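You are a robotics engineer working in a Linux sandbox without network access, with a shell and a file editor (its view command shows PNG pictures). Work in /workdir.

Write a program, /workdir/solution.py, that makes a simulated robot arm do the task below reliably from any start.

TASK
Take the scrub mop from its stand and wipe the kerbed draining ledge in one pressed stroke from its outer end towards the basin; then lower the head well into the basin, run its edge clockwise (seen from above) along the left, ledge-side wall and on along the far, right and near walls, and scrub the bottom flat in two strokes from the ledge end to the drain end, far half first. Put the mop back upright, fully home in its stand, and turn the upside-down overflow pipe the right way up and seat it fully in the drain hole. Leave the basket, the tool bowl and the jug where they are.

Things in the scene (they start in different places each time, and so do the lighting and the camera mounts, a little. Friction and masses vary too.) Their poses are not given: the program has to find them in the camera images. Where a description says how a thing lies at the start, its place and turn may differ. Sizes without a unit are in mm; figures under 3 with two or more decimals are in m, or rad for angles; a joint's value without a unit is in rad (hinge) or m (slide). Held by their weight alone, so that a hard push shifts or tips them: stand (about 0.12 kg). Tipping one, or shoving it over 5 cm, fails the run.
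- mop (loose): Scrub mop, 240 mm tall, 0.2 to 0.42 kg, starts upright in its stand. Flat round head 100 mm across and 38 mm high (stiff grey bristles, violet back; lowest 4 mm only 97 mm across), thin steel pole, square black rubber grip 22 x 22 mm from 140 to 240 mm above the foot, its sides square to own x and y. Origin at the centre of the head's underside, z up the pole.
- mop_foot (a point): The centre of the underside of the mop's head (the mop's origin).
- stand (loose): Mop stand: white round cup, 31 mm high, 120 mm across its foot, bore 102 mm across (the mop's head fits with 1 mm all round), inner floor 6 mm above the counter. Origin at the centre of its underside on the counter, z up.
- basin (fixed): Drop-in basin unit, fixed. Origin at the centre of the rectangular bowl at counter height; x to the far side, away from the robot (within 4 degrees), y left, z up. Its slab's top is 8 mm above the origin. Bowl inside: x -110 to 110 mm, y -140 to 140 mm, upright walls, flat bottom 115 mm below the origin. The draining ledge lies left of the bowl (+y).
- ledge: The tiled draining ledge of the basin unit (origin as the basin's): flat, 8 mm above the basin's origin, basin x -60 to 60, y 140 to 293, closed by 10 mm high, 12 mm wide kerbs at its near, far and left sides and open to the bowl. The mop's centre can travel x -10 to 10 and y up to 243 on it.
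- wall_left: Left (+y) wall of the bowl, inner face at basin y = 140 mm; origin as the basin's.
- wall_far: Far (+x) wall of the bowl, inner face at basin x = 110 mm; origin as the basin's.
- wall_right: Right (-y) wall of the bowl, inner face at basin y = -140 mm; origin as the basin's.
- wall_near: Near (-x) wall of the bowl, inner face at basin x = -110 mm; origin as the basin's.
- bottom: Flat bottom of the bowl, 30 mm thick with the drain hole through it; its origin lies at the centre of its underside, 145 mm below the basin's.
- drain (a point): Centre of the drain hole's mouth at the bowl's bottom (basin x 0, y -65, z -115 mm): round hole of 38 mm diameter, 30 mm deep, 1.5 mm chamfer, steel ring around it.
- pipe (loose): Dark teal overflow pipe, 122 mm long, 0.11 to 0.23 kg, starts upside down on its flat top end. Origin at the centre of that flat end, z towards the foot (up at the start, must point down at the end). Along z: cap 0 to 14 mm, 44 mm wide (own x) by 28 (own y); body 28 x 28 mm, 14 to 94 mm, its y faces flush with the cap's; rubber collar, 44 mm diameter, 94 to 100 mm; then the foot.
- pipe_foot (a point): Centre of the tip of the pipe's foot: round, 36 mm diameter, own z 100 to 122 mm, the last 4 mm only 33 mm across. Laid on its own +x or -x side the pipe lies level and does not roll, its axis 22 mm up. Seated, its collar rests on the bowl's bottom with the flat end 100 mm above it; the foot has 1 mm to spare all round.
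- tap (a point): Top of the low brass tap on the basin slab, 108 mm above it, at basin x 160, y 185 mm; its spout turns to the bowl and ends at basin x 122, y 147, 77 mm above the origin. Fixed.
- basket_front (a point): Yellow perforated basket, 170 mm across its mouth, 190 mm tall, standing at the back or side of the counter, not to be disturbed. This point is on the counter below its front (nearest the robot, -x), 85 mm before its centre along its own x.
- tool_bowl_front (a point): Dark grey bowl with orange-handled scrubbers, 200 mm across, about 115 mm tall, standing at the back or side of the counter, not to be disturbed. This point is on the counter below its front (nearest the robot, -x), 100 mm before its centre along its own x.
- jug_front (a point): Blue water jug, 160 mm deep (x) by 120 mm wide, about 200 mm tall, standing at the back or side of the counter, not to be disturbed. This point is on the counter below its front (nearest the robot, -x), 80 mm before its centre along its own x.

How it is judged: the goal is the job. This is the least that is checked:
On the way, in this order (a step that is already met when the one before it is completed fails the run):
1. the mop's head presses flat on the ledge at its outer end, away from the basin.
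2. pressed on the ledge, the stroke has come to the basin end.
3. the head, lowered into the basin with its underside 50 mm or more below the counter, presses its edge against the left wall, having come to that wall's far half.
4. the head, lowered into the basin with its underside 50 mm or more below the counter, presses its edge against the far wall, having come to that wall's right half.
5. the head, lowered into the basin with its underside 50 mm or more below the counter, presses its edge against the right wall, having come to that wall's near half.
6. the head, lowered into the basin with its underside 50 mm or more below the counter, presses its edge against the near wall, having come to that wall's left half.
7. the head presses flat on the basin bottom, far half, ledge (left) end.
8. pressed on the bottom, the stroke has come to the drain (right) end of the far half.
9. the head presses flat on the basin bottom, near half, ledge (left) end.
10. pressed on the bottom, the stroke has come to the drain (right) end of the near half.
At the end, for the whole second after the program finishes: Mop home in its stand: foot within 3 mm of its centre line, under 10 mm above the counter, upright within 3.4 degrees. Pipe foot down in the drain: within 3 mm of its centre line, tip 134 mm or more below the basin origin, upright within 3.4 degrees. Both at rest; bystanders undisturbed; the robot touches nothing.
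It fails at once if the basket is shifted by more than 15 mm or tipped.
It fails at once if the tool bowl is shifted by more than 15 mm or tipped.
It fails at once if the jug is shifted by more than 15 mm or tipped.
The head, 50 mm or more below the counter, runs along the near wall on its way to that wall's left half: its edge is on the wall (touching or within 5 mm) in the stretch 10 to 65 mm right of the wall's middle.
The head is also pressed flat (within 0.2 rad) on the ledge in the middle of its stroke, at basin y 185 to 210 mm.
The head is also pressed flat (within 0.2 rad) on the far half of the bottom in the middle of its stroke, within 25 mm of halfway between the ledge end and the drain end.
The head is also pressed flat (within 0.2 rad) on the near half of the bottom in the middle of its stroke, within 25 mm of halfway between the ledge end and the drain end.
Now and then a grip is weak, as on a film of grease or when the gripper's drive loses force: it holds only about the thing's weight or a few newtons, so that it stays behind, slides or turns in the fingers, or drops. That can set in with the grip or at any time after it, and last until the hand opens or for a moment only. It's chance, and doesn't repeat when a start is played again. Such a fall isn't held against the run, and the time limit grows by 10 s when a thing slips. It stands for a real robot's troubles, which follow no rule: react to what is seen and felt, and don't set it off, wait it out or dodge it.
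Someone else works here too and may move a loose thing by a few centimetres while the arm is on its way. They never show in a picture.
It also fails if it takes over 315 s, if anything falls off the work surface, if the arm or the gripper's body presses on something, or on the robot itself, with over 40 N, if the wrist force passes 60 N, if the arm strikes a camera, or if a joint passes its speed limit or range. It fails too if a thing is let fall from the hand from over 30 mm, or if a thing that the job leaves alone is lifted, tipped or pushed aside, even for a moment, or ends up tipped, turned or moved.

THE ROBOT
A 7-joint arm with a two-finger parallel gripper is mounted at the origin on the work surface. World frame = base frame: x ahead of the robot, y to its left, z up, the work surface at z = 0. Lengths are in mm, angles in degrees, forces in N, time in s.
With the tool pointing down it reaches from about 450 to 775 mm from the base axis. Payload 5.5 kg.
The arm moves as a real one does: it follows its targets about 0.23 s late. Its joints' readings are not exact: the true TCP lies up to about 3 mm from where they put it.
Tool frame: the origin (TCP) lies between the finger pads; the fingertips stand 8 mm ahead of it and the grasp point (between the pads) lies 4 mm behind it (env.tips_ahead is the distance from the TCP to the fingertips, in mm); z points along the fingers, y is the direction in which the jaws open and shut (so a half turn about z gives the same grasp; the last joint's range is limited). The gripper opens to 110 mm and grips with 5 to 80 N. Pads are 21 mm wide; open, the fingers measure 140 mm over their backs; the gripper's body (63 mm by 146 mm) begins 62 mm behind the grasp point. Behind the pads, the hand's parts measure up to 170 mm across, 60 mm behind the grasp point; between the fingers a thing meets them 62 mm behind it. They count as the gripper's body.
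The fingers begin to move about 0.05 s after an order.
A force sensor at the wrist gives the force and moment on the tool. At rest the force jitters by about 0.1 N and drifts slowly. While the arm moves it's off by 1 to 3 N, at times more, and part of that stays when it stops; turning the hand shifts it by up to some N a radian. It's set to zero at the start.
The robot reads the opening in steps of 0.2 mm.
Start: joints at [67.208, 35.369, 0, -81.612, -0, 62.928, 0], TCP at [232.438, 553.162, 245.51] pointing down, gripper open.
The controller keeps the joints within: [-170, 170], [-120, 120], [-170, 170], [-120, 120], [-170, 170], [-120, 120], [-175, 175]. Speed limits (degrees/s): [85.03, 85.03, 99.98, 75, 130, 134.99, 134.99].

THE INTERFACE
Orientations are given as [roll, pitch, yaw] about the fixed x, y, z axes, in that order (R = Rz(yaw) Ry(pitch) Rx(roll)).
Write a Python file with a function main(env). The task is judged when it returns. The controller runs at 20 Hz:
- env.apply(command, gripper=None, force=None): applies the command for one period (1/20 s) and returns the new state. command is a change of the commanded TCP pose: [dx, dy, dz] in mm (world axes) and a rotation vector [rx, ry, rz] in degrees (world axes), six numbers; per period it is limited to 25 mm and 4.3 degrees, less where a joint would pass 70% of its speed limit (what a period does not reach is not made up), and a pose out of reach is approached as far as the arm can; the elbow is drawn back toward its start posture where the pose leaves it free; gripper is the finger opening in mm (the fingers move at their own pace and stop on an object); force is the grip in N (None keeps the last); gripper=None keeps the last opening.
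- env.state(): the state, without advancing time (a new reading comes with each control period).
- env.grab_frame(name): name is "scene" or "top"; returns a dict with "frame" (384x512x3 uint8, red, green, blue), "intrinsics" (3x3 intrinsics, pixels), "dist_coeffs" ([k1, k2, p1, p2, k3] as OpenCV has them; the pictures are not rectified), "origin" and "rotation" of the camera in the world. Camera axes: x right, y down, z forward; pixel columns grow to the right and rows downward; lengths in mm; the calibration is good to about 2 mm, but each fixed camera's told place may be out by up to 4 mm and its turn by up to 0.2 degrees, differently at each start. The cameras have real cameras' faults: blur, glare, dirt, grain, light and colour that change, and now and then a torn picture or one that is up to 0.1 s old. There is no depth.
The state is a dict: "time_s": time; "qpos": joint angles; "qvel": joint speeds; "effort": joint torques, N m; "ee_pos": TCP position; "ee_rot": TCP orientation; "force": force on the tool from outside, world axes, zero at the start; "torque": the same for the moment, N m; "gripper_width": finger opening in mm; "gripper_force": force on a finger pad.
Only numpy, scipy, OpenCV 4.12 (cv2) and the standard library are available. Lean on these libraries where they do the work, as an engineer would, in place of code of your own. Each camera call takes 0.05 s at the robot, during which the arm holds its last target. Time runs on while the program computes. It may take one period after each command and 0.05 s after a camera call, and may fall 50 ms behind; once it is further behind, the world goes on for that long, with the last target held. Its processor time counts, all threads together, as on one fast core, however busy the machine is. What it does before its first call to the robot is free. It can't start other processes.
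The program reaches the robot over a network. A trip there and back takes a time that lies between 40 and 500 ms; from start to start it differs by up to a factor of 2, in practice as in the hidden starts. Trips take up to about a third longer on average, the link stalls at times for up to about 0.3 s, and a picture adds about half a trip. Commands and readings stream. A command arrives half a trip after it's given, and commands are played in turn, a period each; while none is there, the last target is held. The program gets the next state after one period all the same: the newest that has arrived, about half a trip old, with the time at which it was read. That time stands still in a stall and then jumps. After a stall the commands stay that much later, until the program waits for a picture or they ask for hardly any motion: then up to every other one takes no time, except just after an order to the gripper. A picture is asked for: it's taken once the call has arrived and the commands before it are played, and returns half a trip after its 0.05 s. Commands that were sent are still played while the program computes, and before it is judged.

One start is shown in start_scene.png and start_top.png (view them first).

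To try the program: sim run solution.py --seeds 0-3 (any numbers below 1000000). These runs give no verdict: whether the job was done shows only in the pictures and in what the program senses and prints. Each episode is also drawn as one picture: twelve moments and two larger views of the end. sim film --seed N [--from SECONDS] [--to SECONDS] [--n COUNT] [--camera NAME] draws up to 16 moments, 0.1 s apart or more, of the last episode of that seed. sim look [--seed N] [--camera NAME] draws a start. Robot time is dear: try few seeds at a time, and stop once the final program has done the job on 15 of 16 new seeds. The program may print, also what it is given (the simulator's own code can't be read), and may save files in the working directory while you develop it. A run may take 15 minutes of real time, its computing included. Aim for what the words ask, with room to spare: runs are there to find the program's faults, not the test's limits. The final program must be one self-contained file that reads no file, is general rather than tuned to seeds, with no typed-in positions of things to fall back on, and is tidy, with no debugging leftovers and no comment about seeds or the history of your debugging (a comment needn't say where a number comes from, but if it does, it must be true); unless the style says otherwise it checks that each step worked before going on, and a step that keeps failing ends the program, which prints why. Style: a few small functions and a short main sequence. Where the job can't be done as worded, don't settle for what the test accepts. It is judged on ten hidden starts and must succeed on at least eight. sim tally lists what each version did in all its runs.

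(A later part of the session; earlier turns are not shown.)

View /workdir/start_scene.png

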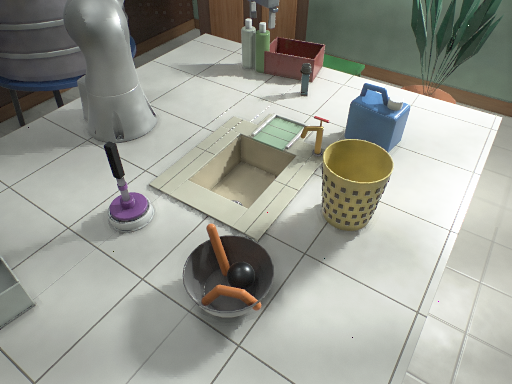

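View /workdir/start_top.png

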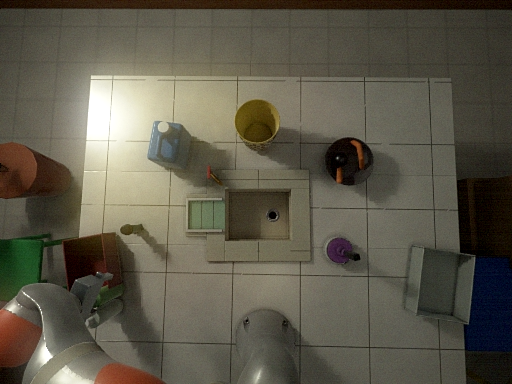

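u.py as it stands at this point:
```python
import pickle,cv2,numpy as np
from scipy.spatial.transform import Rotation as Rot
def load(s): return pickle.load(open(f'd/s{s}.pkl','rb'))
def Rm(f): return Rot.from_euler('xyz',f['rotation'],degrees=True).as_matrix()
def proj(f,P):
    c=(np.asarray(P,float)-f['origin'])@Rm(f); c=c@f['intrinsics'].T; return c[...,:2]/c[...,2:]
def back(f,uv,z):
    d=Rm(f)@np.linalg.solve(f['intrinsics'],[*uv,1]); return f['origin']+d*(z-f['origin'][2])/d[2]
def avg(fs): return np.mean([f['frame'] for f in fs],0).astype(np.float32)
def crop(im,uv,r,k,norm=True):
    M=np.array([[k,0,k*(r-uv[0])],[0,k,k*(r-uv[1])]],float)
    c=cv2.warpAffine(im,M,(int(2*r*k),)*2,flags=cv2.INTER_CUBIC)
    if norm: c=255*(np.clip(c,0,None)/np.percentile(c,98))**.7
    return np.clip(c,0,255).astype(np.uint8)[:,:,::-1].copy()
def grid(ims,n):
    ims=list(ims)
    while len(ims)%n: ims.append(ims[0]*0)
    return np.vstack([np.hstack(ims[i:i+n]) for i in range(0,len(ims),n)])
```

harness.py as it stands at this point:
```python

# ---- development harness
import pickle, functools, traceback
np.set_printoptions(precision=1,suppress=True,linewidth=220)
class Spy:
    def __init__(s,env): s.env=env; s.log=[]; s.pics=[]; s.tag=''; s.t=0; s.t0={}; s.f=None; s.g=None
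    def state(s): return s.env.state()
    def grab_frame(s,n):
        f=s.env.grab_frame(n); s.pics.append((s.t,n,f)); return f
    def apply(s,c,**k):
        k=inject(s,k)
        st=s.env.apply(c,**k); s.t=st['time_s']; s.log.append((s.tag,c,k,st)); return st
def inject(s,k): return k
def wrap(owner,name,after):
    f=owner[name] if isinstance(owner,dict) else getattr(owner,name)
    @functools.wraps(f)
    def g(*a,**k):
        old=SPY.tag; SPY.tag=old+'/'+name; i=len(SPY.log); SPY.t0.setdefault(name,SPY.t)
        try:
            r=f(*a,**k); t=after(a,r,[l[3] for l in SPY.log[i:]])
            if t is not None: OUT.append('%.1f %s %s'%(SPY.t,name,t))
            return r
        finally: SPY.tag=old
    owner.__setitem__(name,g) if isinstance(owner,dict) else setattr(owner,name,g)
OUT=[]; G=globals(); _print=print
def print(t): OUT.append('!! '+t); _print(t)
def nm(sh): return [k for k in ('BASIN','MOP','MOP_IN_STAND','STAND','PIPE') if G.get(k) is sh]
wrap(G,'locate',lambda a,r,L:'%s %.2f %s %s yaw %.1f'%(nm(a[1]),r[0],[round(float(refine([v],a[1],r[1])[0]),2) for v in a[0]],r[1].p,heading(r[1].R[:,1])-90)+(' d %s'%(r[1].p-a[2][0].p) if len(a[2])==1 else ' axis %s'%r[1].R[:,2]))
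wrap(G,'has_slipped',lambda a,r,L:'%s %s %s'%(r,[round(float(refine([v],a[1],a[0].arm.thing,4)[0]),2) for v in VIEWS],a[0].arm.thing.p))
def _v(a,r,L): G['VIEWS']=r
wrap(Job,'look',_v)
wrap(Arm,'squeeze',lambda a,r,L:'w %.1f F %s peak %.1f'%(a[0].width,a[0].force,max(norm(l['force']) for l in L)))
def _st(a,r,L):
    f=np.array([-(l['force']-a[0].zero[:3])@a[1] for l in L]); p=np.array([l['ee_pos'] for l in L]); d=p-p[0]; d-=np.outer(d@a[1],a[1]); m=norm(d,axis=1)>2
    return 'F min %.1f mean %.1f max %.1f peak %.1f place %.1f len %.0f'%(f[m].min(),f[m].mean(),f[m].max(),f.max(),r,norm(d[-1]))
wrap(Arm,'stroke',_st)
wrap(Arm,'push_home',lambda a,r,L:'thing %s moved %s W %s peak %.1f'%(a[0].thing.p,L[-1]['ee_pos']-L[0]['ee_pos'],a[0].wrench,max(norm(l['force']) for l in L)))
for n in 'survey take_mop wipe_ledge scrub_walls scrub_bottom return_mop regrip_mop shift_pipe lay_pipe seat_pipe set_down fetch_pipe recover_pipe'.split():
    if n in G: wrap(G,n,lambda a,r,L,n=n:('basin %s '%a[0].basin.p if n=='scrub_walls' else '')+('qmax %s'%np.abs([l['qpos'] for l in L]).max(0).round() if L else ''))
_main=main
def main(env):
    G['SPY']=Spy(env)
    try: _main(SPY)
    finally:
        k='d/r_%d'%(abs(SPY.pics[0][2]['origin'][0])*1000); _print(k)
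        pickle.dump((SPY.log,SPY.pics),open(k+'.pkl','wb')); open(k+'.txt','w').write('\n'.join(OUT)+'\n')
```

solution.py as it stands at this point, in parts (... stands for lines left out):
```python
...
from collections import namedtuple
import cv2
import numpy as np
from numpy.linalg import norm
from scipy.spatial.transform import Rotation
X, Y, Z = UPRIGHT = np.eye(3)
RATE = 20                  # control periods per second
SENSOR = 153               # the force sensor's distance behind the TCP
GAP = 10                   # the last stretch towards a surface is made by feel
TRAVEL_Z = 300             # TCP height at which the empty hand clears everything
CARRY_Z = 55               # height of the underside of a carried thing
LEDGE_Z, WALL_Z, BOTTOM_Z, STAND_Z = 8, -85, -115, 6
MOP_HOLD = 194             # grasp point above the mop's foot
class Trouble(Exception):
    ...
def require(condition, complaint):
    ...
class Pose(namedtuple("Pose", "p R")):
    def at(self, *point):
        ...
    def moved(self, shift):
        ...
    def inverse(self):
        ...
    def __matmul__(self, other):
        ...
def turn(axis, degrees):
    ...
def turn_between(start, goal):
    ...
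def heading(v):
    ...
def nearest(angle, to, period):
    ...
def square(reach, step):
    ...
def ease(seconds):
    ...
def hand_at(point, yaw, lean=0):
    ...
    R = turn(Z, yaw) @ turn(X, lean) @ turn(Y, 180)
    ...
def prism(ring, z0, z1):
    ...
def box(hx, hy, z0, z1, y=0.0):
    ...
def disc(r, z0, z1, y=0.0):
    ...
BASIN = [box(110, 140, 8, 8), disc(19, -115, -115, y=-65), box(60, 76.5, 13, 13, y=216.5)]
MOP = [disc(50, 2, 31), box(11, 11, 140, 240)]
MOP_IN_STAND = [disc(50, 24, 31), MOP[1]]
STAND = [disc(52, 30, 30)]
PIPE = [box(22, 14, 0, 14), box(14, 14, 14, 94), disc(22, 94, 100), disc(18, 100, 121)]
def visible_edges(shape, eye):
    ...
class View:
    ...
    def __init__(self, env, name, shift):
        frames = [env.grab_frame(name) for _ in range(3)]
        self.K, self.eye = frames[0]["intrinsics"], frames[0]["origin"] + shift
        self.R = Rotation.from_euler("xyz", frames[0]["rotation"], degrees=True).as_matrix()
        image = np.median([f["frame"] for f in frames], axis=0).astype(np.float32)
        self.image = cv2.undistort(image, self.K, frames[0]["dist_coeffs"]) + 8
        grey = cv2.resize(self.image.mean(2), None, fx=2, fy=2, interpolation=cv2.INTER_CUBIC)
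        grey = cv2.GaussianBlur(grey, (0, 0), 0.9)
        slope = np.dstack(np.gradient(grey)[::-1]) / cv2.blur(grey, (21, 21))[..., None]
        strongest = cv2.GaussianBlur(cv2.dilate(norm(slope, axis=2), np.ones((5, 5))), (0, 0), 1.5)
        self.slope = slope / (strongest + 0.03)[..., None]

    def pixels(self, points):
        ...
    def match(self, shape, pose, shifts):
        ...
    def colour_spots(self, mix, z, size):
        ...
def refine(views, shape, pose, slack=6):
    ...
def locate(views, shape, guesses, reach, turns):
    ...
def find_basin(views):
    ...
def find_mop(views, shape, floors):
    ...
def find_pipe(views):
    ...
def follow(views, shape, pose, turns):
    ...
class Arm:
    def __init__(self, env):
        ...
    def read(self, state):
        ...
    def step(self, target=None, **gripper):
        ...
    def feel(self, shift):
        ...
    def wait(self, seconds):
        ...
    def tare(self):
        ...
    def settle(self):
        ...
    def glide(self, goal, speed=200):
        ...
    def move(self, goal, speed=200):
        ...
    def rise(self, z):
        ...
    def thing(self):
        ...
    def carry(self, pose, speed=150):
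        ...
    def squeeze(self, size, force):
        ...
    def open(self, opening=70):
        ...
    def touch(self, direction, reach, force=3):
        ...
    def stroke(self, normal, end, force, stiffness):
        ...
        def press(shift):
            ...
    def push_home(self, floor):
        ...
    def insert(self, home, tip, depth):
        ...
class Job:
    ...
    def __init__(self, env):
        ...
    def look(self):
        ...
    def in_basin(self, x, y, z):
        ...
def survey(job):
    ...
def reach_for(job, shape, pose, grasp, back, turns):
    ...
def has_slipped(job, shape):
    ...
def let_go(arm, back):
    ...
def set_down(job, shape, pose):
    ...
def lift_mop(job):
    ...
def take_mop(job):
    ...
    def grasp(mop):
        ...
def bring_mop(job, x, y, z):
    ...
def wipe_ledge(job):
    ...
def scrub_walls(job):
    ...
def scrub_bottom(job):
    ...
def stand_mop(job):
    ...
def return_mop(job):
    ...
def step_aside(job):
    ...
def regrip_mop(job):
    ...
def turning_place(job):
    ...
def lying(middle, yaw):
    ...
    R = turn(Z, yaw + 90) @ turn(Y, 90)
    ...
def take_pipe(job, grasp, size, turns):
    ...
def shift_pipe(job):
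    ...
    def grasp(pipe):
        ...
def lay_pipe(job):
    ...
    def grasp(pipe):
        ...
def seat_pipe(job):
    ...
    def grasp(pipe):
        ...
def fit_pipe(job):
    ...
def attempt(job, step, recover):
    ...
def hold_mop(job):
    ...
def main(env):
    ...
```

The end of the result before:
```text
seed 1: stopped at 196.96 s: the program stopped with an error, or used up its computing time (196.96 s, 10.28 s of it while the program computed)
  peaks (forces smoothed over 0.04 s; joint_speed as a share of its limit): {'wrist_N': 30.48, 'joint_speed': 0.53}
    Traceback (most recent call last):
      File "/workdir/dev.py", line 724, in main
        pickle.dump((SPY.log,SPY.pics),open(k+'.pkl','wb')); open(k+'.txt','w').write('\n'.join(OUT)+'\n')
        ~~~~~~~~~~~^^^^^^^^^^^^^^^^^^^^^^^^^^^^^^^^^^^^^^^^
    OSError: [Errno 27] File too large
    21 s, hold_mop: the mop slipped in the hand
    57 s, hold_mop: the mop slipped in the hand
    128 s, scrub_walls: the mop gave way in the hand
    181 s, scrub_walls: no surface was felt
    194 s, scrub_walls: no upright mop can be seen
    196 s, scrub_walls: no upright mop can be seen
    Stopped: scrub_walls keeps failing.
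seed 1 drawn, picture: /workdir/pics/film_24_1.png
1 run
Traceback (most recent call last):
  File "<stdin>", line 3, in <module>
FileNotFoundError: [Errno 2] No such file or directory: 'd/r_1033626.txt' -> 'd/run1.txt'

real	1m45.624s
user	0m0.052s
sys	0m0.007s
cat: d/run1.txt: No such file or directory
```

```bash
cd /workdir; ls -la d | grep r_; ls pics; sim film --seed 1 --from 14 --to 30 --n 16
```

View /workdir/pics/film_24_1.png

```text
film_23_1.png
film_24_1.png
picture: /workdir/pics/part_0_1.png
```

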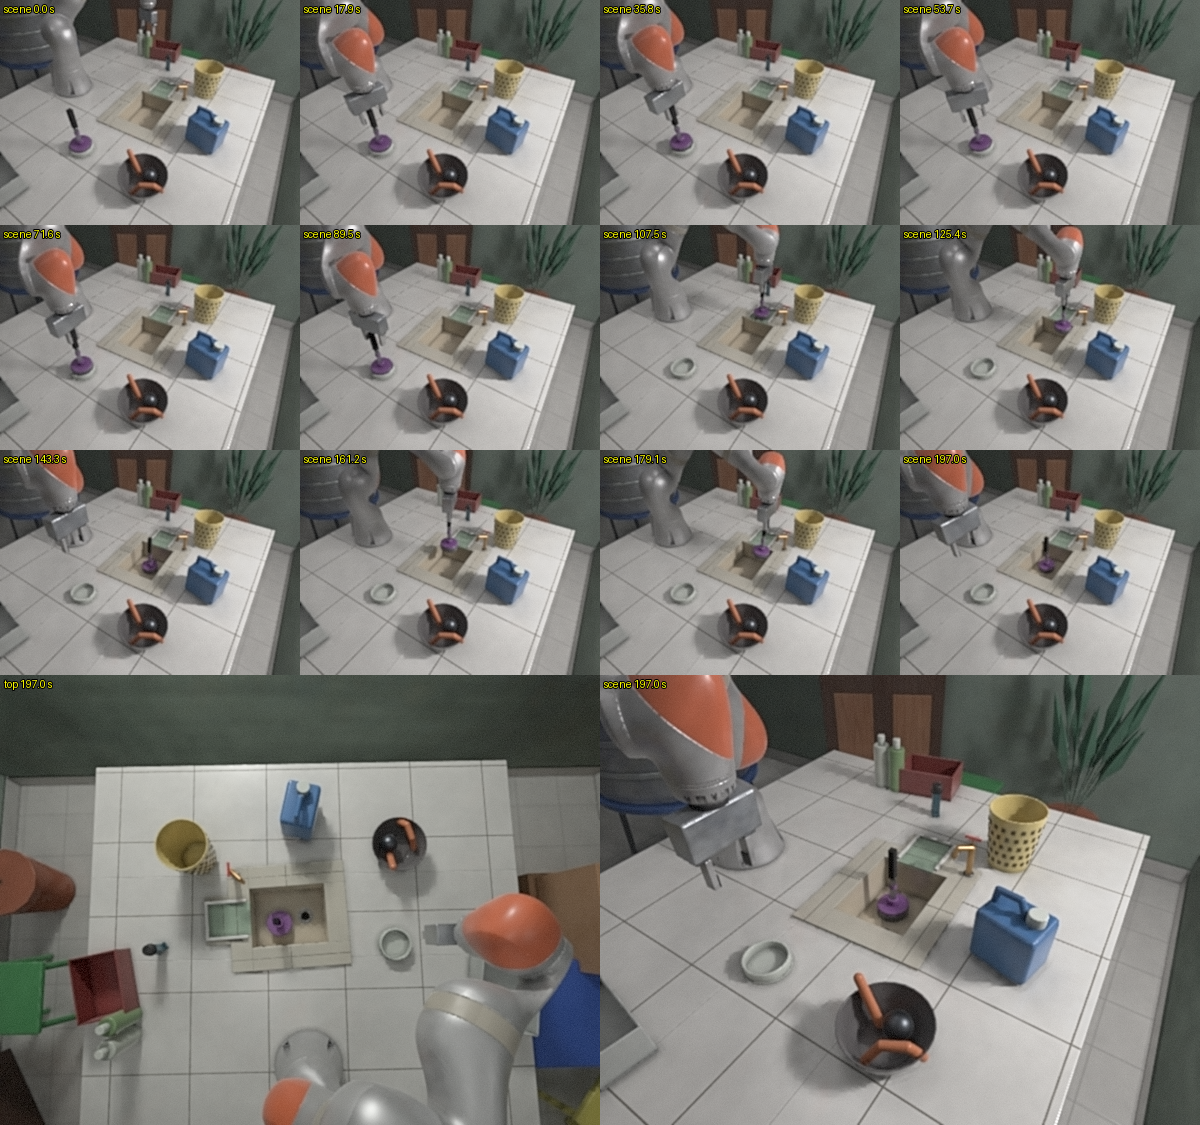

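```bash
cd /workdir; ls -la d/run1*; python3 - <<'E'
import pickle
u=pickle._Unpickler(open('d/run1.pkl','rb'))
try: u.load()
except Exception as e: print(e)
v=list(u.memo.values())
log=[x for x in v if isinstance(x,tuple) and len(x)==4 and isinstance(x[3],dict) and 'qpos' in x[3]]
pics=[x for x in v if isinstance(x,tuple) and len(x)==3 and isinstance(x[2],dict) and 'frame' in x[2]]
print(len(log),len(pics),pics[-1][0]); pickle.dump((log,pics),open('d/run1.pkl','wb'))
t=open('harness.py').read()
t=t.replace("s.pics.append((s.t,n,f)); return f","""s.buf=getattr(s,'buf',[])+[f]
        if len(s.buf)==3:
            a,b,c=[x['frame'] for x in s.buf]; s.buf=[]
            s.pics.append((s.t,n,dict(f,frame=np.maximum(np.minimum(a,b),np.minimum(np.maximum(a,b),c)))))
        return f""")
t=t.replace("pickle.dump((SPY.log,SPY.pics),open(k+'.pkl','wb')); open(k+'.txt','w').write('\\n'.join(OUT)+'\\n')","open(k+'.txt','w').write('\\n'.join(OUT)+'\\n'); pickle.dump((SPY.log,SPY.pics[:80]),open(k+'.pkl','wb'))")
open('harness.py','w').write(t)
pickle.dump((log,pics[::3]),open('d/run1.pkl','wb'))
E
cat >> u.py <<'E'
import solution as S
np.set_printoptions(precision=2,suppress=True,linewidth=220)
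class Fake:
    def __init__(s,fs): s.fs=fs; s.i=0
    def grab_frame(s,n): s.i+=1; return s.fs[s.i%len(s.fs)]
def run(s): return pickle.load(open(f'd/run{s}.pkl','rb'))
def views_at(P,t,sh=(0,0)):
    i=min(range(0,len(P)-1,2),key=lambda i:abs(P[i][0]-t)); return [S.View(Fake([P[i+k][2]]),'',sh[k]) for k in (0,1)]
def shifts(P):
    V=views_at(P,0); b=S.find_basin(V); return b,[b.p-S.refine([v],S.BASIN,b,8)[1].p for v in V]
def pose_at(L,t):
    s=min(L,key=lambda l:abs(l[3]['time_s']-t))[3]; return S.Pose(s['ee_pos'],Rot.from_euler('xyz',s['ee_rot'],degrees=True).as_matrix())
def draw(v,shape,pose,c,r,k):
    uv=v.pixels(pose.at(*c)); im=crop(v.image,uv,r,k)
    p,_,_,o=S.visible_edges(shape,(v.eye-pose.p)@pose.R)
    for q,oo in zip((v.pixels(p@pose.R.T+pose.p)-uv+r)*k,o): cv2.circle(im,(int(round(q[0])),int(round(q[1]))),1,(0,0,255) if oo else (0,255,0),-1)
    return im
def dump(L,a,b,n):
    for tag,c,k,s in [l for l in L if a<=l[3]['time_s']<=b][::n]: print(tag[-22:],'%.2f'%s['time_s'],s['ee_pos'].round(1),s['force'].round(1),s['torque'],'%.1f %.0f'%(s['gripper_width'],s['gripper_force']))
E
python3 - <<'E'
from u import *
L,P=run(1); b,sh=shifts(P); print(b.p,sh,[round(p[0]) for p in P[::2]])
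dump(L,18,21,6); dump(L,117,129,6); dump(L,168,181,10)
A=[]
for t in (20,56,92,98,112,143):
    V=views_at(P,t,sh); m=pose_at(L,t)@S.hand_at(194*S.Z,0).inverse()
    tt=min(P,key=lambda p:abs(p[0]-t))[0]; m=pose_at(L,tt)@S.hand_at(194*S.Z,0).inverse()
    print(tt,m.p,[(round(r[0],2),r[1].p-m.p) for r in [S.refine([v],S.MOP,m,9) for v in V]])
    A+=[draw(v,S.MOP,m,(0,0,100),48,4) for v in V]
cv2.imwrite('a.png',grid(A,4))
E
```

View /workdir/a.png

```text
-rw-r--r-- 1 agent agent 67108864 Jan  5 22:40 d/run1.pkl

3259 110 160.625
[530.42  67.95   0.  ] [array([-2.67,  6.67,  0.  ]), array([ 1.33, -2.67,  0.  ])] [0, 10, 21, 25, 25, 43, 47, 57, 61, 61, 79, 84, 94, 100, 112, 132, 144, 149, 161]
/take_mop 18.03 [ 425.6 -335.5  196. ] [-1.1  0.3  0.1] [ 0.   -0.    0.01] 69.9 0
/take_mop/squeeze 18.34 [ 425.6 -335.5  196. ] [-1.   0.4  0.1] [ 0.   -0.    0.01] 42.8 0
/take_mop/squeeze 18.64 [ 425.6 -335.6  196.1] [-1.5 -1.   1.4] [-0.25  0.09  0.02] 29.8 1
/take_mop/squeeze 18.93 [ 425.6 -335.5  196. ] [-0.9  0.1 -0.8] [ 0.08 -0.12 -0.02] 22.8 80
/take_mop/squeeze 19.23 [ 425.6 -335.5  196. ] [-0.8  0.  -1.2] [ 0.07 -0.12 -0.02] 22.8 80
/take_mop 19.53 [ 425.5 -335.4  196.4] [-1.  -0.1 -4.7] [-0. -0.  0.] 22.8 80
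/take_mop 19.84 [ 425.5 -335.5  214.3] [-0.7 -0.3 -4.6] [ 0.   -0.01 -0.  ] 22.8 80
/take_mop 20.13 [ 425.6 -335.6  238.7] [-1.5  0.4 -3. ] [-0.   -0.01 -0.  ] 22.8 80
/take_mop 20.44 [ 425.5 -335.5  244.4] [-0.9  0.4 -4.3] [ 0.   -0.01  0.  ] 22.8 80
/scrub_walls/stroke 117.00 [475.3 148.5 104.9] [-0.7 -0.  -4. ] [ 0.01  0.01 -0.01] 22.0 78
/scrub_walls/stroke 117.30 [475.2 150.  104.9] [-0.7  0.3 -3.8] [ 0.01 -0.   -0.  ] 22.0 78
/scrub_walls/stroke 117.60 [475.1 151.4 104.9] [-0.9 -0.3 -3.8] [-0.16  0.02 -0.  ] 22.0 78
/scrub_walls/stroke 117.89 [474.9 152.7 104.9] [-0.7 -2.9 -4. ] [-1.05  0.08  0.01] 22.0 78
/scrub_walls/stroke 118.20 [475.  152.9 104.9] [-0.8 -3.  -4.4] [-1.11  0.04  0.01] 22.0 78
/scrub_walls/stroke 118.49 [475.9 153.  105.7] [-0.9 -3.5 -4.6] [-1.2   0.09  0.01] 22.0 78
/scrub_walls/stroke 118.79 [479.2 153.5 108.3] [-1.2 -4.  -4.7] [-1.41  0.1   0.01] 22.0 78
/scrub_walls/stroke 119.10 [485.  154.1 112.8] [-1.3 -4.2 -4.5] [-1.58  0.11  0.01] 22.0 78
/scrub_walls/stroke 119.39 [492.4 154.7 118.7] [-1.3 -4.  -4.4] [-1.69  0.12  0.02] 22.0 78
/scrub_walls/stroke 119.69 [501.7 155.3 126. ] [-1.1 -5.  -4.5] [-1.78  0.13  0.02] 22.0 78
/scrub_walls/stroke 119.99 [512.3 156.  134.3] [-1.  -5.1 -4.2] [-1.8   0.12  0.02] 22.0 78
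/scrub_walls/stroke 120.29 [523.8 156.5 143.3] [-0.7 -4.9 -4.4] [-1.77  0.12  0.01] 22.0 78
/scrub_walls/stroke 120.60 [535.7 157.1 152.7] [-0.8 -4.7 -4.3] [-1.76  0.11  0.01] 22.0 78
/scrub_walls/stroke 120.89 [546.6 157.7 161.3] [-1.4 -4.3 -4.2] [-1.73  0.11  0.01] 22.0 78
/scrub_walls/stroke 121.20 [557.4 158.3 169.8] [-1.2 -5.1 -4. ] [-1.72  0.12  0.01] 22.0 78
/scrub_walls/stroke 121.49 [566.3 158.8 176.8] [-1.  -4.8 -4.4] [-1.65  0.1   0.  ] 22.0 78
/scrub_walls/stroke 121.79 [573.7 159.3 182.7] [-1.1 -4.2 -4.2] [-1.59  0.1   0.01] 22.0 78
/scrub_walls/stroke 122.09 [578.9 159.7 186.8] [-1.3 -4.2 -4.2] [-1.59  0.1   0.02] 22.0 78
/scrub_walls/stroke 122.39 [581.9 159.9 189.1] [-1.1 -4.5 -4.1] [-1.62  0.11  0.01] 22.0 78
/scrub_walls/stroke 122.69 [582.6 160.  189.7] [-1.2 -4.5 -4.2] [-1.64  0.11  0.01] 22.0 78
/scrub_walls/stroke 122.99 [582.7 160.1 189.8] [-1.4 -4.7 -4. ] [-1.66  0.14  0.01] 22.0 78
/scrub_walls/stroke 123.29 [583.7 160.1 189.8] [-1.3 -4.7 -3.7] [-1.72  0.18  0.03] 22.0 78
/scrub_walls/stroke 123.59 [585.1 160.2 189.8] [-1.6 -4.8 -3.5] [-1.78  0.27  0.01] 22.0 78
/scrub_walls/stroke 123.89 [586.5 160.2 189.7] [-2.7 -5.5 -2.9] [-2.05  0.72  0.01] 22.0 78
/scrub_walls/stroke 124.19 [587.3 160.2 189.7] [-3.  -5.8 -3.2] [-2.16  0.88 -0.01] 22.0 78
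/scrub_walls/stroke 124.49 [587.  160.2 189.7] [-2.8 -5.6 -3.4] [-2.07  0.81 -0.  ] 22.0 78
/scrub_walls/stroke 124.79 [587.4 160.2 189.7] [-3.5 -5.9 -2.8] [-2.21  1.   -0.  ] 22.0 78
/scrub_walls/stroke 125.09 [587.8 160.2 189.7] [-3.7 -6.2 -2.5] [-2.29  1.14 -0.01] 22.0 78
/scrub_walls/stroke 125.40 [588.2 159.8 189.6] [-3.9 -5.  -4.1] [-1.92  1.14 -0.01] 22.0 78
/scrub_walls/stroke 125.69 [588.7 157.7 189.7] [-2.6 -1.1 -4.2] [-0.46  0.75  0.01] 22.0 78
/scrub_walls/stroke 125.99 [589.5 153.1 189.7] [-2.7  0.6 -3.9] [0.09 0.7  0.01] 22.0 78
/scrub_walls/stroke 126.29 [590.6 146.  189.7] [-2.9 -0.  -3.9] [0.1  0.87 0.01] 22.0 78
/scrub_walls/stroke 126.59 [591.8 136.8 189.7] [-4.  -0.3 -3.6] [0.11 1.03 0.01] 22.0 78
/scrub_walls/stroke 126.89 [593.  125.8 189.7] [-3.7  0.3 -4. ] [0.12 1.13 0.01] 22.0 78
/scrub_walls/stroke 127.19 [594.1 113.3 189.7] [-4.1  0.7 -3.2] [0.14 1.25 0.02] 22.0 78
/scrub_walls/stroke 127.49 [595.3  99.7 189.7] [-4.3  0.  -3.3] [0.14 1.34 0.02] 22.0 80
/scrub_walls/stroke 127.79 [596.4  85.3 189.7] [-4.1  0.4 -3.7] [0.15 1.42 0.02] 22.0 80
/scrub_walls/stroke 128.09 [597.6  70.5 189.7] [-4.9  0.3 -4. ] [0.15 1.46 0.02] 22.0 80
/scrub_walls/stroke 128.39 [598.8  55.8 189.7] [-4.4  0.5 -3.8] [0.15 1.33 0.02] 21.7 80
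/regrip_mop 128.69 [599.9  41.8 189.8] [-4.4  0.2 -3.6] [0.09 1.43 0.02] 21.7 80
/regrip_mop 128.99 [600.2  37.1 193.4] [-4.7 -0.  -4.2] [-0.    1.42 -0.  ] 21.7 80
/scrub_walls 168.03 [475.5 144.7 104.9] [-0.8  0.  -3.8] [ 0.01 -0.    0.01] 21.7 53
/scrub_walls/stroke 168.53 [475.5 145.3 104.9] [-0.8  0.1 -3.7] [ 0.01 -0.01  0.01] 21.7 53
/scrub_walls/stroke 169.03 [475.4 147.7 104.9] [-0.9  0.  -3.6] [ 0.01 -0.01  0.01] 21.7 53
/scrub_walls/stroke 169.53 [475.2 150.2 104.9] [-0.7  0.1 -4. ] [ 0.01 -0.01  0.  ] 21.7 53
/scrub_walls/stroke 170.03 [475.  152.6 104.9] [-0.5 -1.8 -3.4] [-0.5  -0.04  0.02] 21.7 53
/scrub_walls/stroke 170.53 [474.9 153.5 104.9] [-0.7 -2.5 -4.2] [-0.85 -0.09  0.01] 21.7 53
/scrub_walls/stroke 171.03 [474.9 154.  104.9] [-0.5 -3.4 -3.3] [-1.12 -0.08  0.01] 21.7 53
/scrub_walls/stroke 171.53 [476.4 154.7 106.1] [-1.  -3.6 -4.9] [-1.23 -0.06  0.01] 21.7 53
/scrub_walls/stroke 172.03 [483.6 155.6 111.8] [-0.7 -3.7 -4.3] [-1.3  -0.03  0.04] 21.7 53
/scrub_walls/stroke 172.53 [496.8 156.8 122.2] [-1.2 -3.4 -4.6] [-1.33 -0.    0.08] 21.7 53
/scrub_walls/stroke 173.03 [514.1 158.2 135.8] [-2.2 -4.8 -3.6] [-1.79  0.04  0.13] 21.5 80
/scrub_walls/stroke 173.53 [533.6 159.3 151.2] [-0.9 -5.5 -4.2] [-1.83  0.03  0.13] 21.5 80
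/scrub_walls/stroke 174.03 [552.2 160.2 165.8] [-1.  -4.7 -4.2] [-1.72  0.02  0.12] 21.5 80
/scrub_walls/stroke 174.53 [567.5 161.  177.9] [-1.3 -4.3 -4.5] [-1.71  0.01  0.12] 21.5 80
/scrub_walls/stroke 175.03 [577.8 161.6 186. ] [-0.8 -4.1 -4. ] [-1.53 -0.01  0.11] 21.5 80
/scrub_walls/stroke 175.53 [581.5 161.9 189. ] [-0.9 -3.9 -4.2] [-1.53  0.01  0.11] 21.5 80
/scrub_walls/stroke 176.03 [582.6 162.2 189.7] [-1.1 -4.4 -4.4] [-1.67  0.02  0.11] 21.5 80
/scrub_walls/stroke 176.53 [584.3 162.4 189.8] [-1.4 -4.7 -3.7] [-1.78  0.1   0.14] 21.5 80
/scrub_walls/stroke 177.03 [586.8 162.5 189.8] [-1.2 -4.8 -3.5] [-1.79  0.1   0.13] 21.5 80
/scrub_walls/stroke 177.53 [589.3 162.6 189.8] [-1.3 -4.9 -3.9] [-1.81  0.1   0.14] 21.5 80
/scrub_walls/stroke 178.03 [591.8 162.8 189.8] [-1.2 -5.1 -3.8] [-1.81  0.11  0.14] 21.5 80
/scrub_walls/stroke 178.53 [594.3 163.  189.8] [-1.5 -5.  -3.7] [-1.83  0.11  0.14] 21.5 80
/scrub_walls/stroke 179.03 [596.7 163.  189.8] [-1.5 -5.  -3.6] [-1.84  0.11  0.14] 21.5 80
/scrub_walls/stroke 179.53 [599.3 163.2 189.8] [-1.5 -4.8 -3.8] [-1.86  0.11  0.15] 21.5 80
/scrub_walls/stroke 180.03 [601.8 163.4 189.8] [-1.4 -4.9 -3.9] [-1.87  0.11  0.14] 21.5 80
/scrub_walls/stroke 180.53 [604.2 163.5 189.8] [-1.5 -5.  -3.6] [-1.88  0.11  0.14] 21.5 80
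20.5833 [ 425.45 -335.45   54.74] [(np.float64(0.34), array([-4.5,  9. ,  0. ])), (np.float64(0.1), array([0., 9., 0.]))]
57.2833 [ 423.81 -328.32   54.73] [(np.float64(0.28), array([-6.,  9.,  0.])), (np.float64(0.17), array([0., 9., 0.]))]
93.8083 [ 419.85 -321.31   54.75] [(np.float64(0.33), array([-6.,  9.,  0.])), (np.float64(0.21), array([-1.5,  9. ,  0. ]))]
100.0917 [515.84 303.27  54.58] [(np.float64(0.33), array([-6.,  9.,  0.])), (np.float64(0.1), array([ 7.5, -9. ,  0. ]))]
111.7583 [475.62 144.87  27.24] [(np.float64(0.34), array([-6.,  9.,  0.])), (np.float64(0.21), array([3. , 4.5, 0. ]))]
144.0583 [ 456.27 -357.23  136.02] [(np.float64(0.04), array([-7.5, -6. ,  0. ])), (np.float64(0.02), array([3., 6., 0.]))]
```

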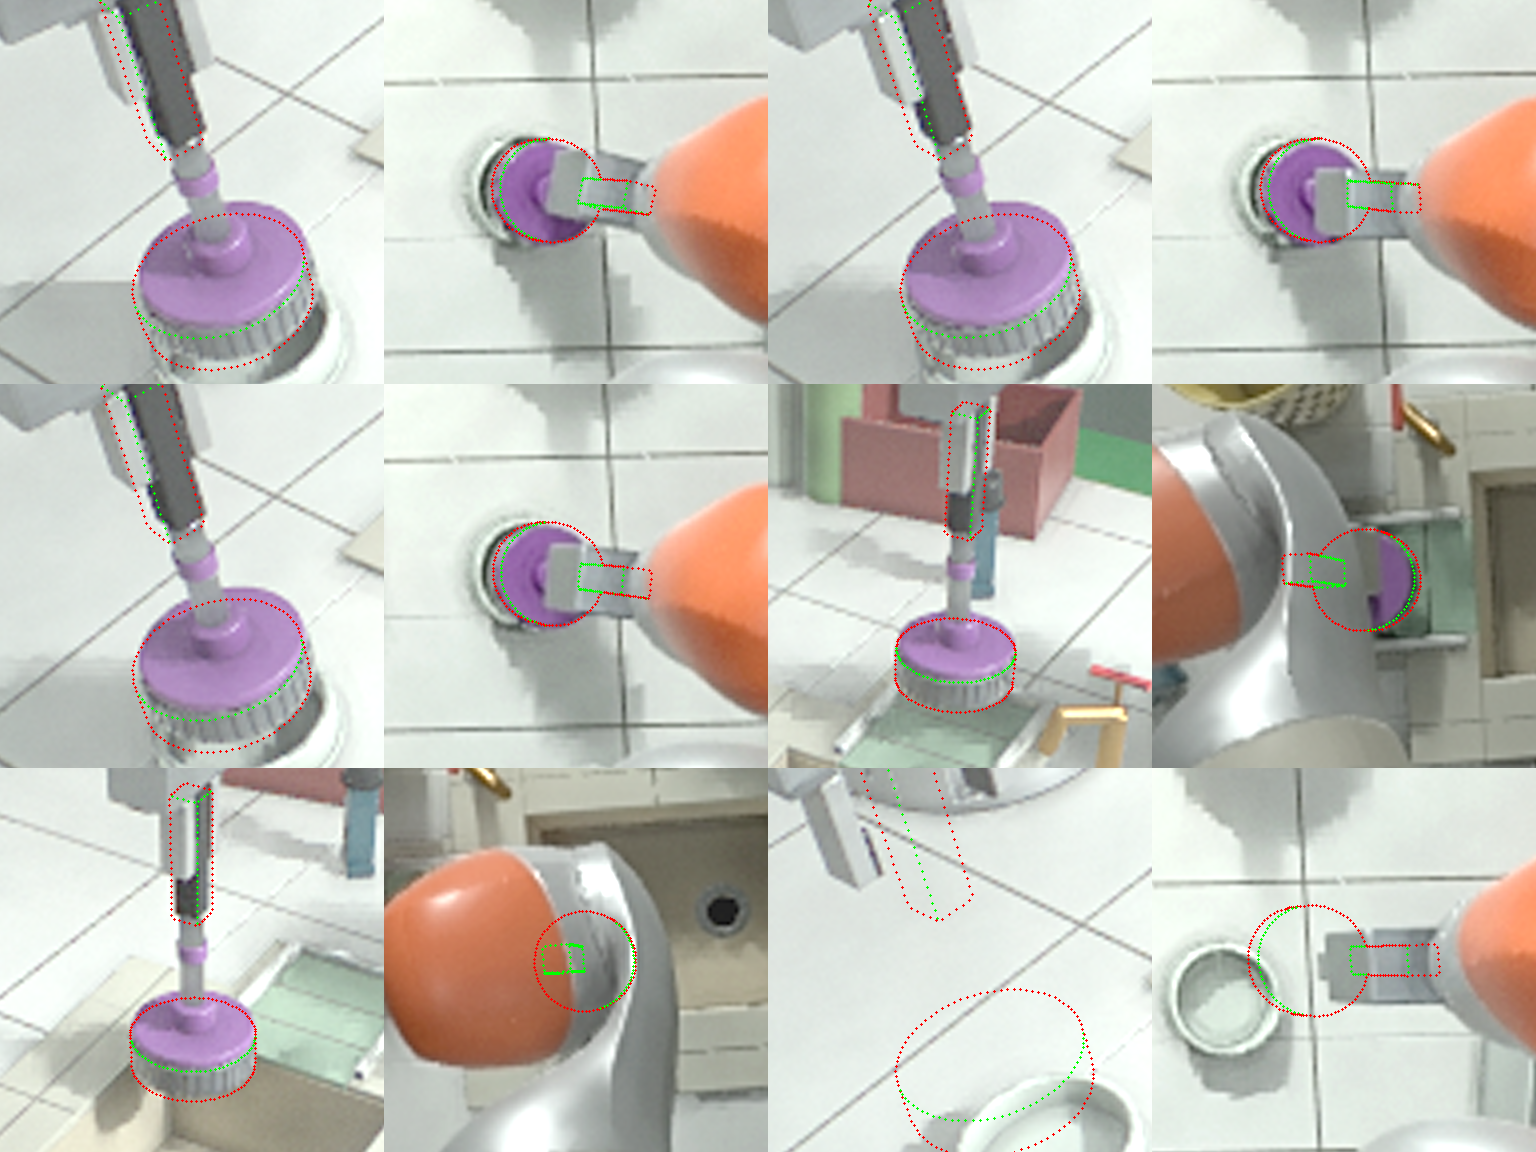

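```bash
cd /workdir; python3 - <<'E'
t=open('solution.py').read()
t=t.replace("""        grey = cv2.resize(self.image.mean(2), None, fx=2, fy=2, interpolation=cv2.INTER_CUBIC)
        grey = cv2.GaussianBlur(grey, (0, 0), 0.9)
""","""        red, green, blue = cv2.split(self.image)
        grey = np.maximum((red + green + blue) / 3 - np.maximum(np.minimum(red, blue) - 1.05 * green, 0), 8)
        grey = cv2.GaussianBlur(cv2.resize(grey, None, fx=2, fy=2, interpolation=cv2.INTER_CUBIC), (0, 0), 0.9)
""")
open('solution.py','w').write(t)
E
cat > t2.py <<'E'
from u import *
D=[]
for s in range(20):
    F=load(s); V=[S.View(Fake(F[n]),n,0) for n in F]; D.append((V,S.find_basin(V),S.find_mop(V,S.MOP_IN_STAND,[6]),S.find_pipe(V)))
def ev(name,shape,i):
    r=[[S.refine([v],shape,S.refine([v],shape,d[i],12)[1],3) for v in d[0]] for d in D]
    sc=np.array([[x[0] for x in q] for q in r]); p=np.array([[x[1].p[:2]-d[i].p[:2] for x in q] for q,d in zip(r,D)])
    print(name,sc.mean(0),sc.min(0),'mean',p.mean(0).ravel(),'diff',(p[:,0]-p[:,1]).mean(0),(p[:,0]-p[:,1]).std(0))
ev('basin',S.BASIN,1); ev('rim',S.BASIN[:1],1); ev('drain',S.BASIN[1:2],1); ev('pipe',S.PIPE,3); ev('grip',S.MOP[1:],2)
for r in 47,48,49,50:
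  for z in (26,32),(28,34),(28,36),(30,36),(31,34),(32,38): ev((r,z),[S.disc(r,*z),S.MOP[1]],2)
E
python3 t2.py
```

```text
basin [0.53 0.51] [0.44 0.37] mean [-0.28 -0.95  0.15  0.47] diff [-0.42 -1.42] [4.49 3.4 ]
rim [0.71 0.56] [0.53 0.32] mean [ 0.   -1.43  0.03  0.3 ] diff [-0.03 -1.72] [4.43 3.51]
drain [0.11 0.75] [0.02 0.67] mean [-2.38  7.35 -0.78 -0.83] diff [-1.6   8.18] [7.84 5.9 ]
pipe [0.58 0.69] [0.37 0.59] mean [ 0.55 -0.33 -0.17 -0.07] diff [ 0.72 -0.25] [5.09 5.12]
grip [0.64 0.5 ] [0.52 0.22] mean [ 1.93 -2.88 -0.2   0.38] diff [ 2.12 -3.25] [4.81 3.2 ]
(47, (26, 32)) [0.42 0.53] [0.35 0.4 ] mean [ 4.85 -4.53  0.82  5.17] diff [ 4.03 -9.7 ] [5.25 3.28]
(47, (28, 34)) [0.42 0.53] [0.34 0.4 ] mean [ 3.55 -3.75  0.97  5.83] diff [ 2.58 -9.57] [5.95 3.61]
(47, (28, 36)) [0.44 0.53] [0.37 0.4 ] mean [-0.57 -1.62  1.    5.92] diff [-1.57 -7.55] [4.11 3.17]
(47, (30, 36)) [0.43 0.53] [0.34 0.4 ] mean [-0.33 -1.7   1.12  6.42] diff [-1.45 -8.12] [4.91 3.33]
(47, (31, 34)) [0.43 0.53] [0.34 0.4 ] mean [ 6.03 -5.2   1.15  6.38] diff [  4.88 -11.57] [6.37 3.91]
(47, (32, 38)) [0.44 0.53] [0.36 0.4 ] mean [ 0.85 -2.33  1.27  6.97] diff [-0.42 -9.3 ] [4.44 3.1 ]
(48, (26, 32)) [0.45 0.58] [0.37 0.43] mean [-0.7  -1.55  0.57  3.85] diff [-1.27 -5.4 ] [5.02 3.86]
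(48, (28, 34)) [0.46 0.58] [0.35 0.43] mean [-1.52 -1.    0.72  4.45] diff [-2.25 -5.45] [6.26 3.  ]
(48, (28, 36)) [0.47 0.58] [0.39 0.42] mean [-1.23 -1.25  0.78  4.58] diff [-2.   -5.83] [4.58 3.05]
(48, (30, 36)) [0.47 0.58] [0.39 0.42] mean [-0.4  -1.68  0.88  5.03] diff [-1.27 -6.7 ] [4.86 3.41]
(48, (31, 34)) [0.45 0.58] [0.34 0.43] mean [ 6.3  -5.28  0.93  5.05] diff [  5.38 -10.32] [5.22 3.93]
(48, (32, 38)) [0.48 0.58] [0.39 0.42] mean [ 0.95 -2.33  1.02  5.62] diff [-0.07 -7.95] [4.61 3.22]
(49, (26, 32)) [0.47 0.63] [0.38 0.45] mean [ 1.07 -2.52  0.35  2.62] diff [ 0.72 -5.15] [6.41 3.47]
(49, (28, 34)) [0.47 0.63] [0.38 0.44] mean [ 0.93 -2.38  0.47  3.08] diff [ 0.45 -5.45] [6.58 3.21]
(49, (28, 36)) [0.5  0.63] [0.41 0.44] mean [ 3.1  -3.55  0.53  3.23] diff [ 2.58 -6.78] [5.13 3.3 ]
(49, (30, 36)) [0.47 0.63] [0.38 0.44] mean [ 2.95 -3.45  0.65  3.65] diff [ 2.3 -7.1] [6.86 3.52]
(49, (31, 34)) [0.48 0.63] [0.41 0.45] mean [ 5.6  -4.7   0.7   3.73] diff [ 4.9  -8.43] [6.25 3.61]
(49, (32, 38)) [0.47 0.63] [0.39 0.44] mean [ 3.38 -3.8   0.78  4.22] diff [ 2.6  -8.03] [5.8  3.55]
(50, (26, 32)) [0.52 0.68] [0.43 0.47] mean [ 1.45 -2.52  0.2   1.45] diff [ 1.25 -3.98] [4.32 3.15]
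(50, (28, 34)) [0.53 0.68] [0.44 0.47] mean [ 2.75 -3.23  0.35  2.  ] diff [ 2.4  -5.22] [4.62 3.32]
(50, (28, 36)) [0.58 0.68] [0.49 0.47] mean [ 2.83 -3.23  0.33  2.08] diff [ 2.5 -5.3] [4.68 3.13]
(50, (30, 36)) [0.53 0.68] [0.44 0.48] mean [ 3.95 -3.85  0.42  2.5 ] diff [ 3.52 -6.35] [4.64 3.27]
(50, (31, 34)) [0.51 0.68] [0.45 0.47] mean [ 6.55 -5.03  0.4   2.5 ] diff [ 6.15 -7.53] [4.5  3.18]
(50, (32, 38)) [0.53 0.68] [0.45 0.48] mean [ 5.2  -4.55  0.55  2.95] diff [ 4.65 -7.5 ] [4.61 3.21]
```

```bash
cd /workdir; grep -n "red, green" solution.py; sed -i '/^ev(/d; s/^for r in.*/for r in 50,51,52:/; s/for z in .*: ev/for z in (24,34),(24,36),(24,38),(26,35),(26,37),(28,38): ev/' t2.py; python3 t2.py
python3 - <<'E'
from u import *
L,P=run(1); b,sh=shifts(P); print(sh)
for r,z0,z1 in (50,2,36),(50,0,38),(50,28,36),(49,30,37),(50,30,38),(50,26,37):
  o=[]
  for t in (20.58,57.28,93.8,100.1,111.76,160.6):
    V=views_at(P,t,sh); m=pose_at(L,t)@S.hand_at(194*S.Z,0).inverse()
    q=S.refine(V[:1],[S.disc(r,z0,z1)],m,12); o.append('%.2f %s'%(q[0],(q[1].p-m.p)[:2]))
  print(r,z0,z1,o)
E
```

```text
147:        red, green, blue = cv2.split(self.image)
(50, (24, 34)) [0.6  0.68] [0.51 0.47] mean [ 0.28 -1.93  0.15  1.25] diff [ 0.12 -3.17] [4.45 3.11]
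(50, (24, 36)) [0.61 0.68] [0.53 0.47] mean [ 0.72 -2.12  0.15  1.3 ] diff [ 0.57 -3.42] [4.55 3.09]
(50, (24, 38)) [0.6  0.68] [0.51 0.47] mean [ 1.55 -2.55  0.12  1.3 ] diff [ 1.43 -3.85] [4.68 3.08]
(50, (26, 35)) [0.59 0.68] [0.51 0.47] mean [ 1.6  -2.62  0.23  1.65] diff [ 1.38 -4.28] [4.6  3.16]
(50, (26, 37)) [0.61 0.68] [0.53 0.47] mean [ 2.08 -2.85  0.2   1.73] diff [ 1.88 -4.58] [4.67 3.28]
(50, (28, 38)) [0.61 0.68] [0.53 0.47] mean [ 3.42 -3.52  0.38  2.17] diff [ 3.05 -5.7 ] [4.66 3.25]
(51, (24, 34)) [0.61 0.7 ] [0.53 0.52] mean [ 0.15 -1.73  0.    0.45] diff [ 0.15 -2.17] [4.53 3.09]
(51, (24, 36)) [0.58 0.7 ] [0.5  0.52] mean [ 0.82 -2.08  0.03  0.6 ] diff [ 0.8  -2.67] [4.53 3.18]
(51, (24, 38)) [0.54 0.69] [0.45 0.52] mean [ 1.3  -2.3   0.03  0.68] diff [ 1.27 -2.98] [4.55 3.08]
(51, (26, 35)) [0.61 0.71] [0.53 0.52] mean [ 1.3  -2.35  0.07  0.85] diff [ 1.23 -3.2 ] [4.61 3.19]
(51, (26, 37)) [0.59 0.7 ] [0.51 0.52] mean [ 2.15 -2.73  0.12  1.02] diff [ 2.02 -3.75] [4.58 3.2 ]
(51, (28, 38)) [0.6 0.7] [0.52 0.52] mean [ 3.25 -3.38  0.2   1.35] diff [ 3.05 -4.72] [4.66 3.17]
(52, (24, 34)) [0.56 0.69] [0.48 0.55] mean [-0.05 -1.62 -0.15 -0.38] diff [ 0.1  -1.25] [4.57 3.19]
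(52, (24, 36)) [0.51 0.69] [0.43 0.54] mean [ 1.   -2.17 -0.15 -0.17] diff [ 1.15 -2.  ] [4.76 3.11]
(52, (24, 38)) [0.48 0.67] [0.4  0.54] mean [ 0.33 -1.88 -0.15  0.05] diff [ 0.47 -1.93] [4.58 2.89]
(52, (26, 35)) [0.58 0.7 ] [0.49 0.55] mean [ 1.18 -2.23 -0.07  0.05] diff [ 1.25 -2.27] [4.54 3.19]
(52, (26, 37)) [0.53 0.69] [0.45 0.54] mean [ 2.   -2.7  -0.1   0.15] diff [ 2.1  -2.85] [4.63 3.22]
(52, (28, 38)) [0.55 0.69] [0.46 0.55] mean [ 3.05 -3.23  0.05  0.65] diff [ 3.   -3.88] [4.62 3.17]
[array([-2.67,  6.67,  0.  ]), array([ 1.33, -2.67,  0.  ])]
50 2 36 ['0.35 [-2.  6.]', '0.33 [-4.  6.]', '0.36 [-2.  6.]', '0.36 [-2.  4.]', '0.29 [-2.  4.]', '0.10 [4. 8.]']
50 0 38 ['0.30 [2. 4.]', '0.31 [0. 4.]', '0.30 [2. 4.]', '0.32 [0. 0.]', '0.25 [2. 4.]', '0.11 [ 4. 10.]']
50 28 36 ['0.39 [-2.  6.]', '0.43 [-4.  6.]', '0.46 [-2.  6.]', '0.47 [-4.  6.]', '0.46 [-4.  4.]', '0.03 [4. 8.]']
49 30 37 ['0.46 [-2.  6.]', '0.43 [-2.  6.]', '0.45 [0. 6.]', '0.54 [-2.  2.]', '0.52 [-2.  2.]', '0.02 [ 2. 10.]']
50 30 38 ['0.35 [0. 6.]', '0.40 [-2.  4.]', '0.42 [0. 4.]', '0.48 [-2.  2.]', '0.44 [-2.  2.]', '0.03 [4. 8.]']
50 26 37 ['0.33 [2. 4.]', '0.32 [-2.  6.]', '0.34 [-2.  6.]', '0.35 [-4.  6.]', '0.34 [-6.  6.]', '0.04 [4. 8.]']
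```

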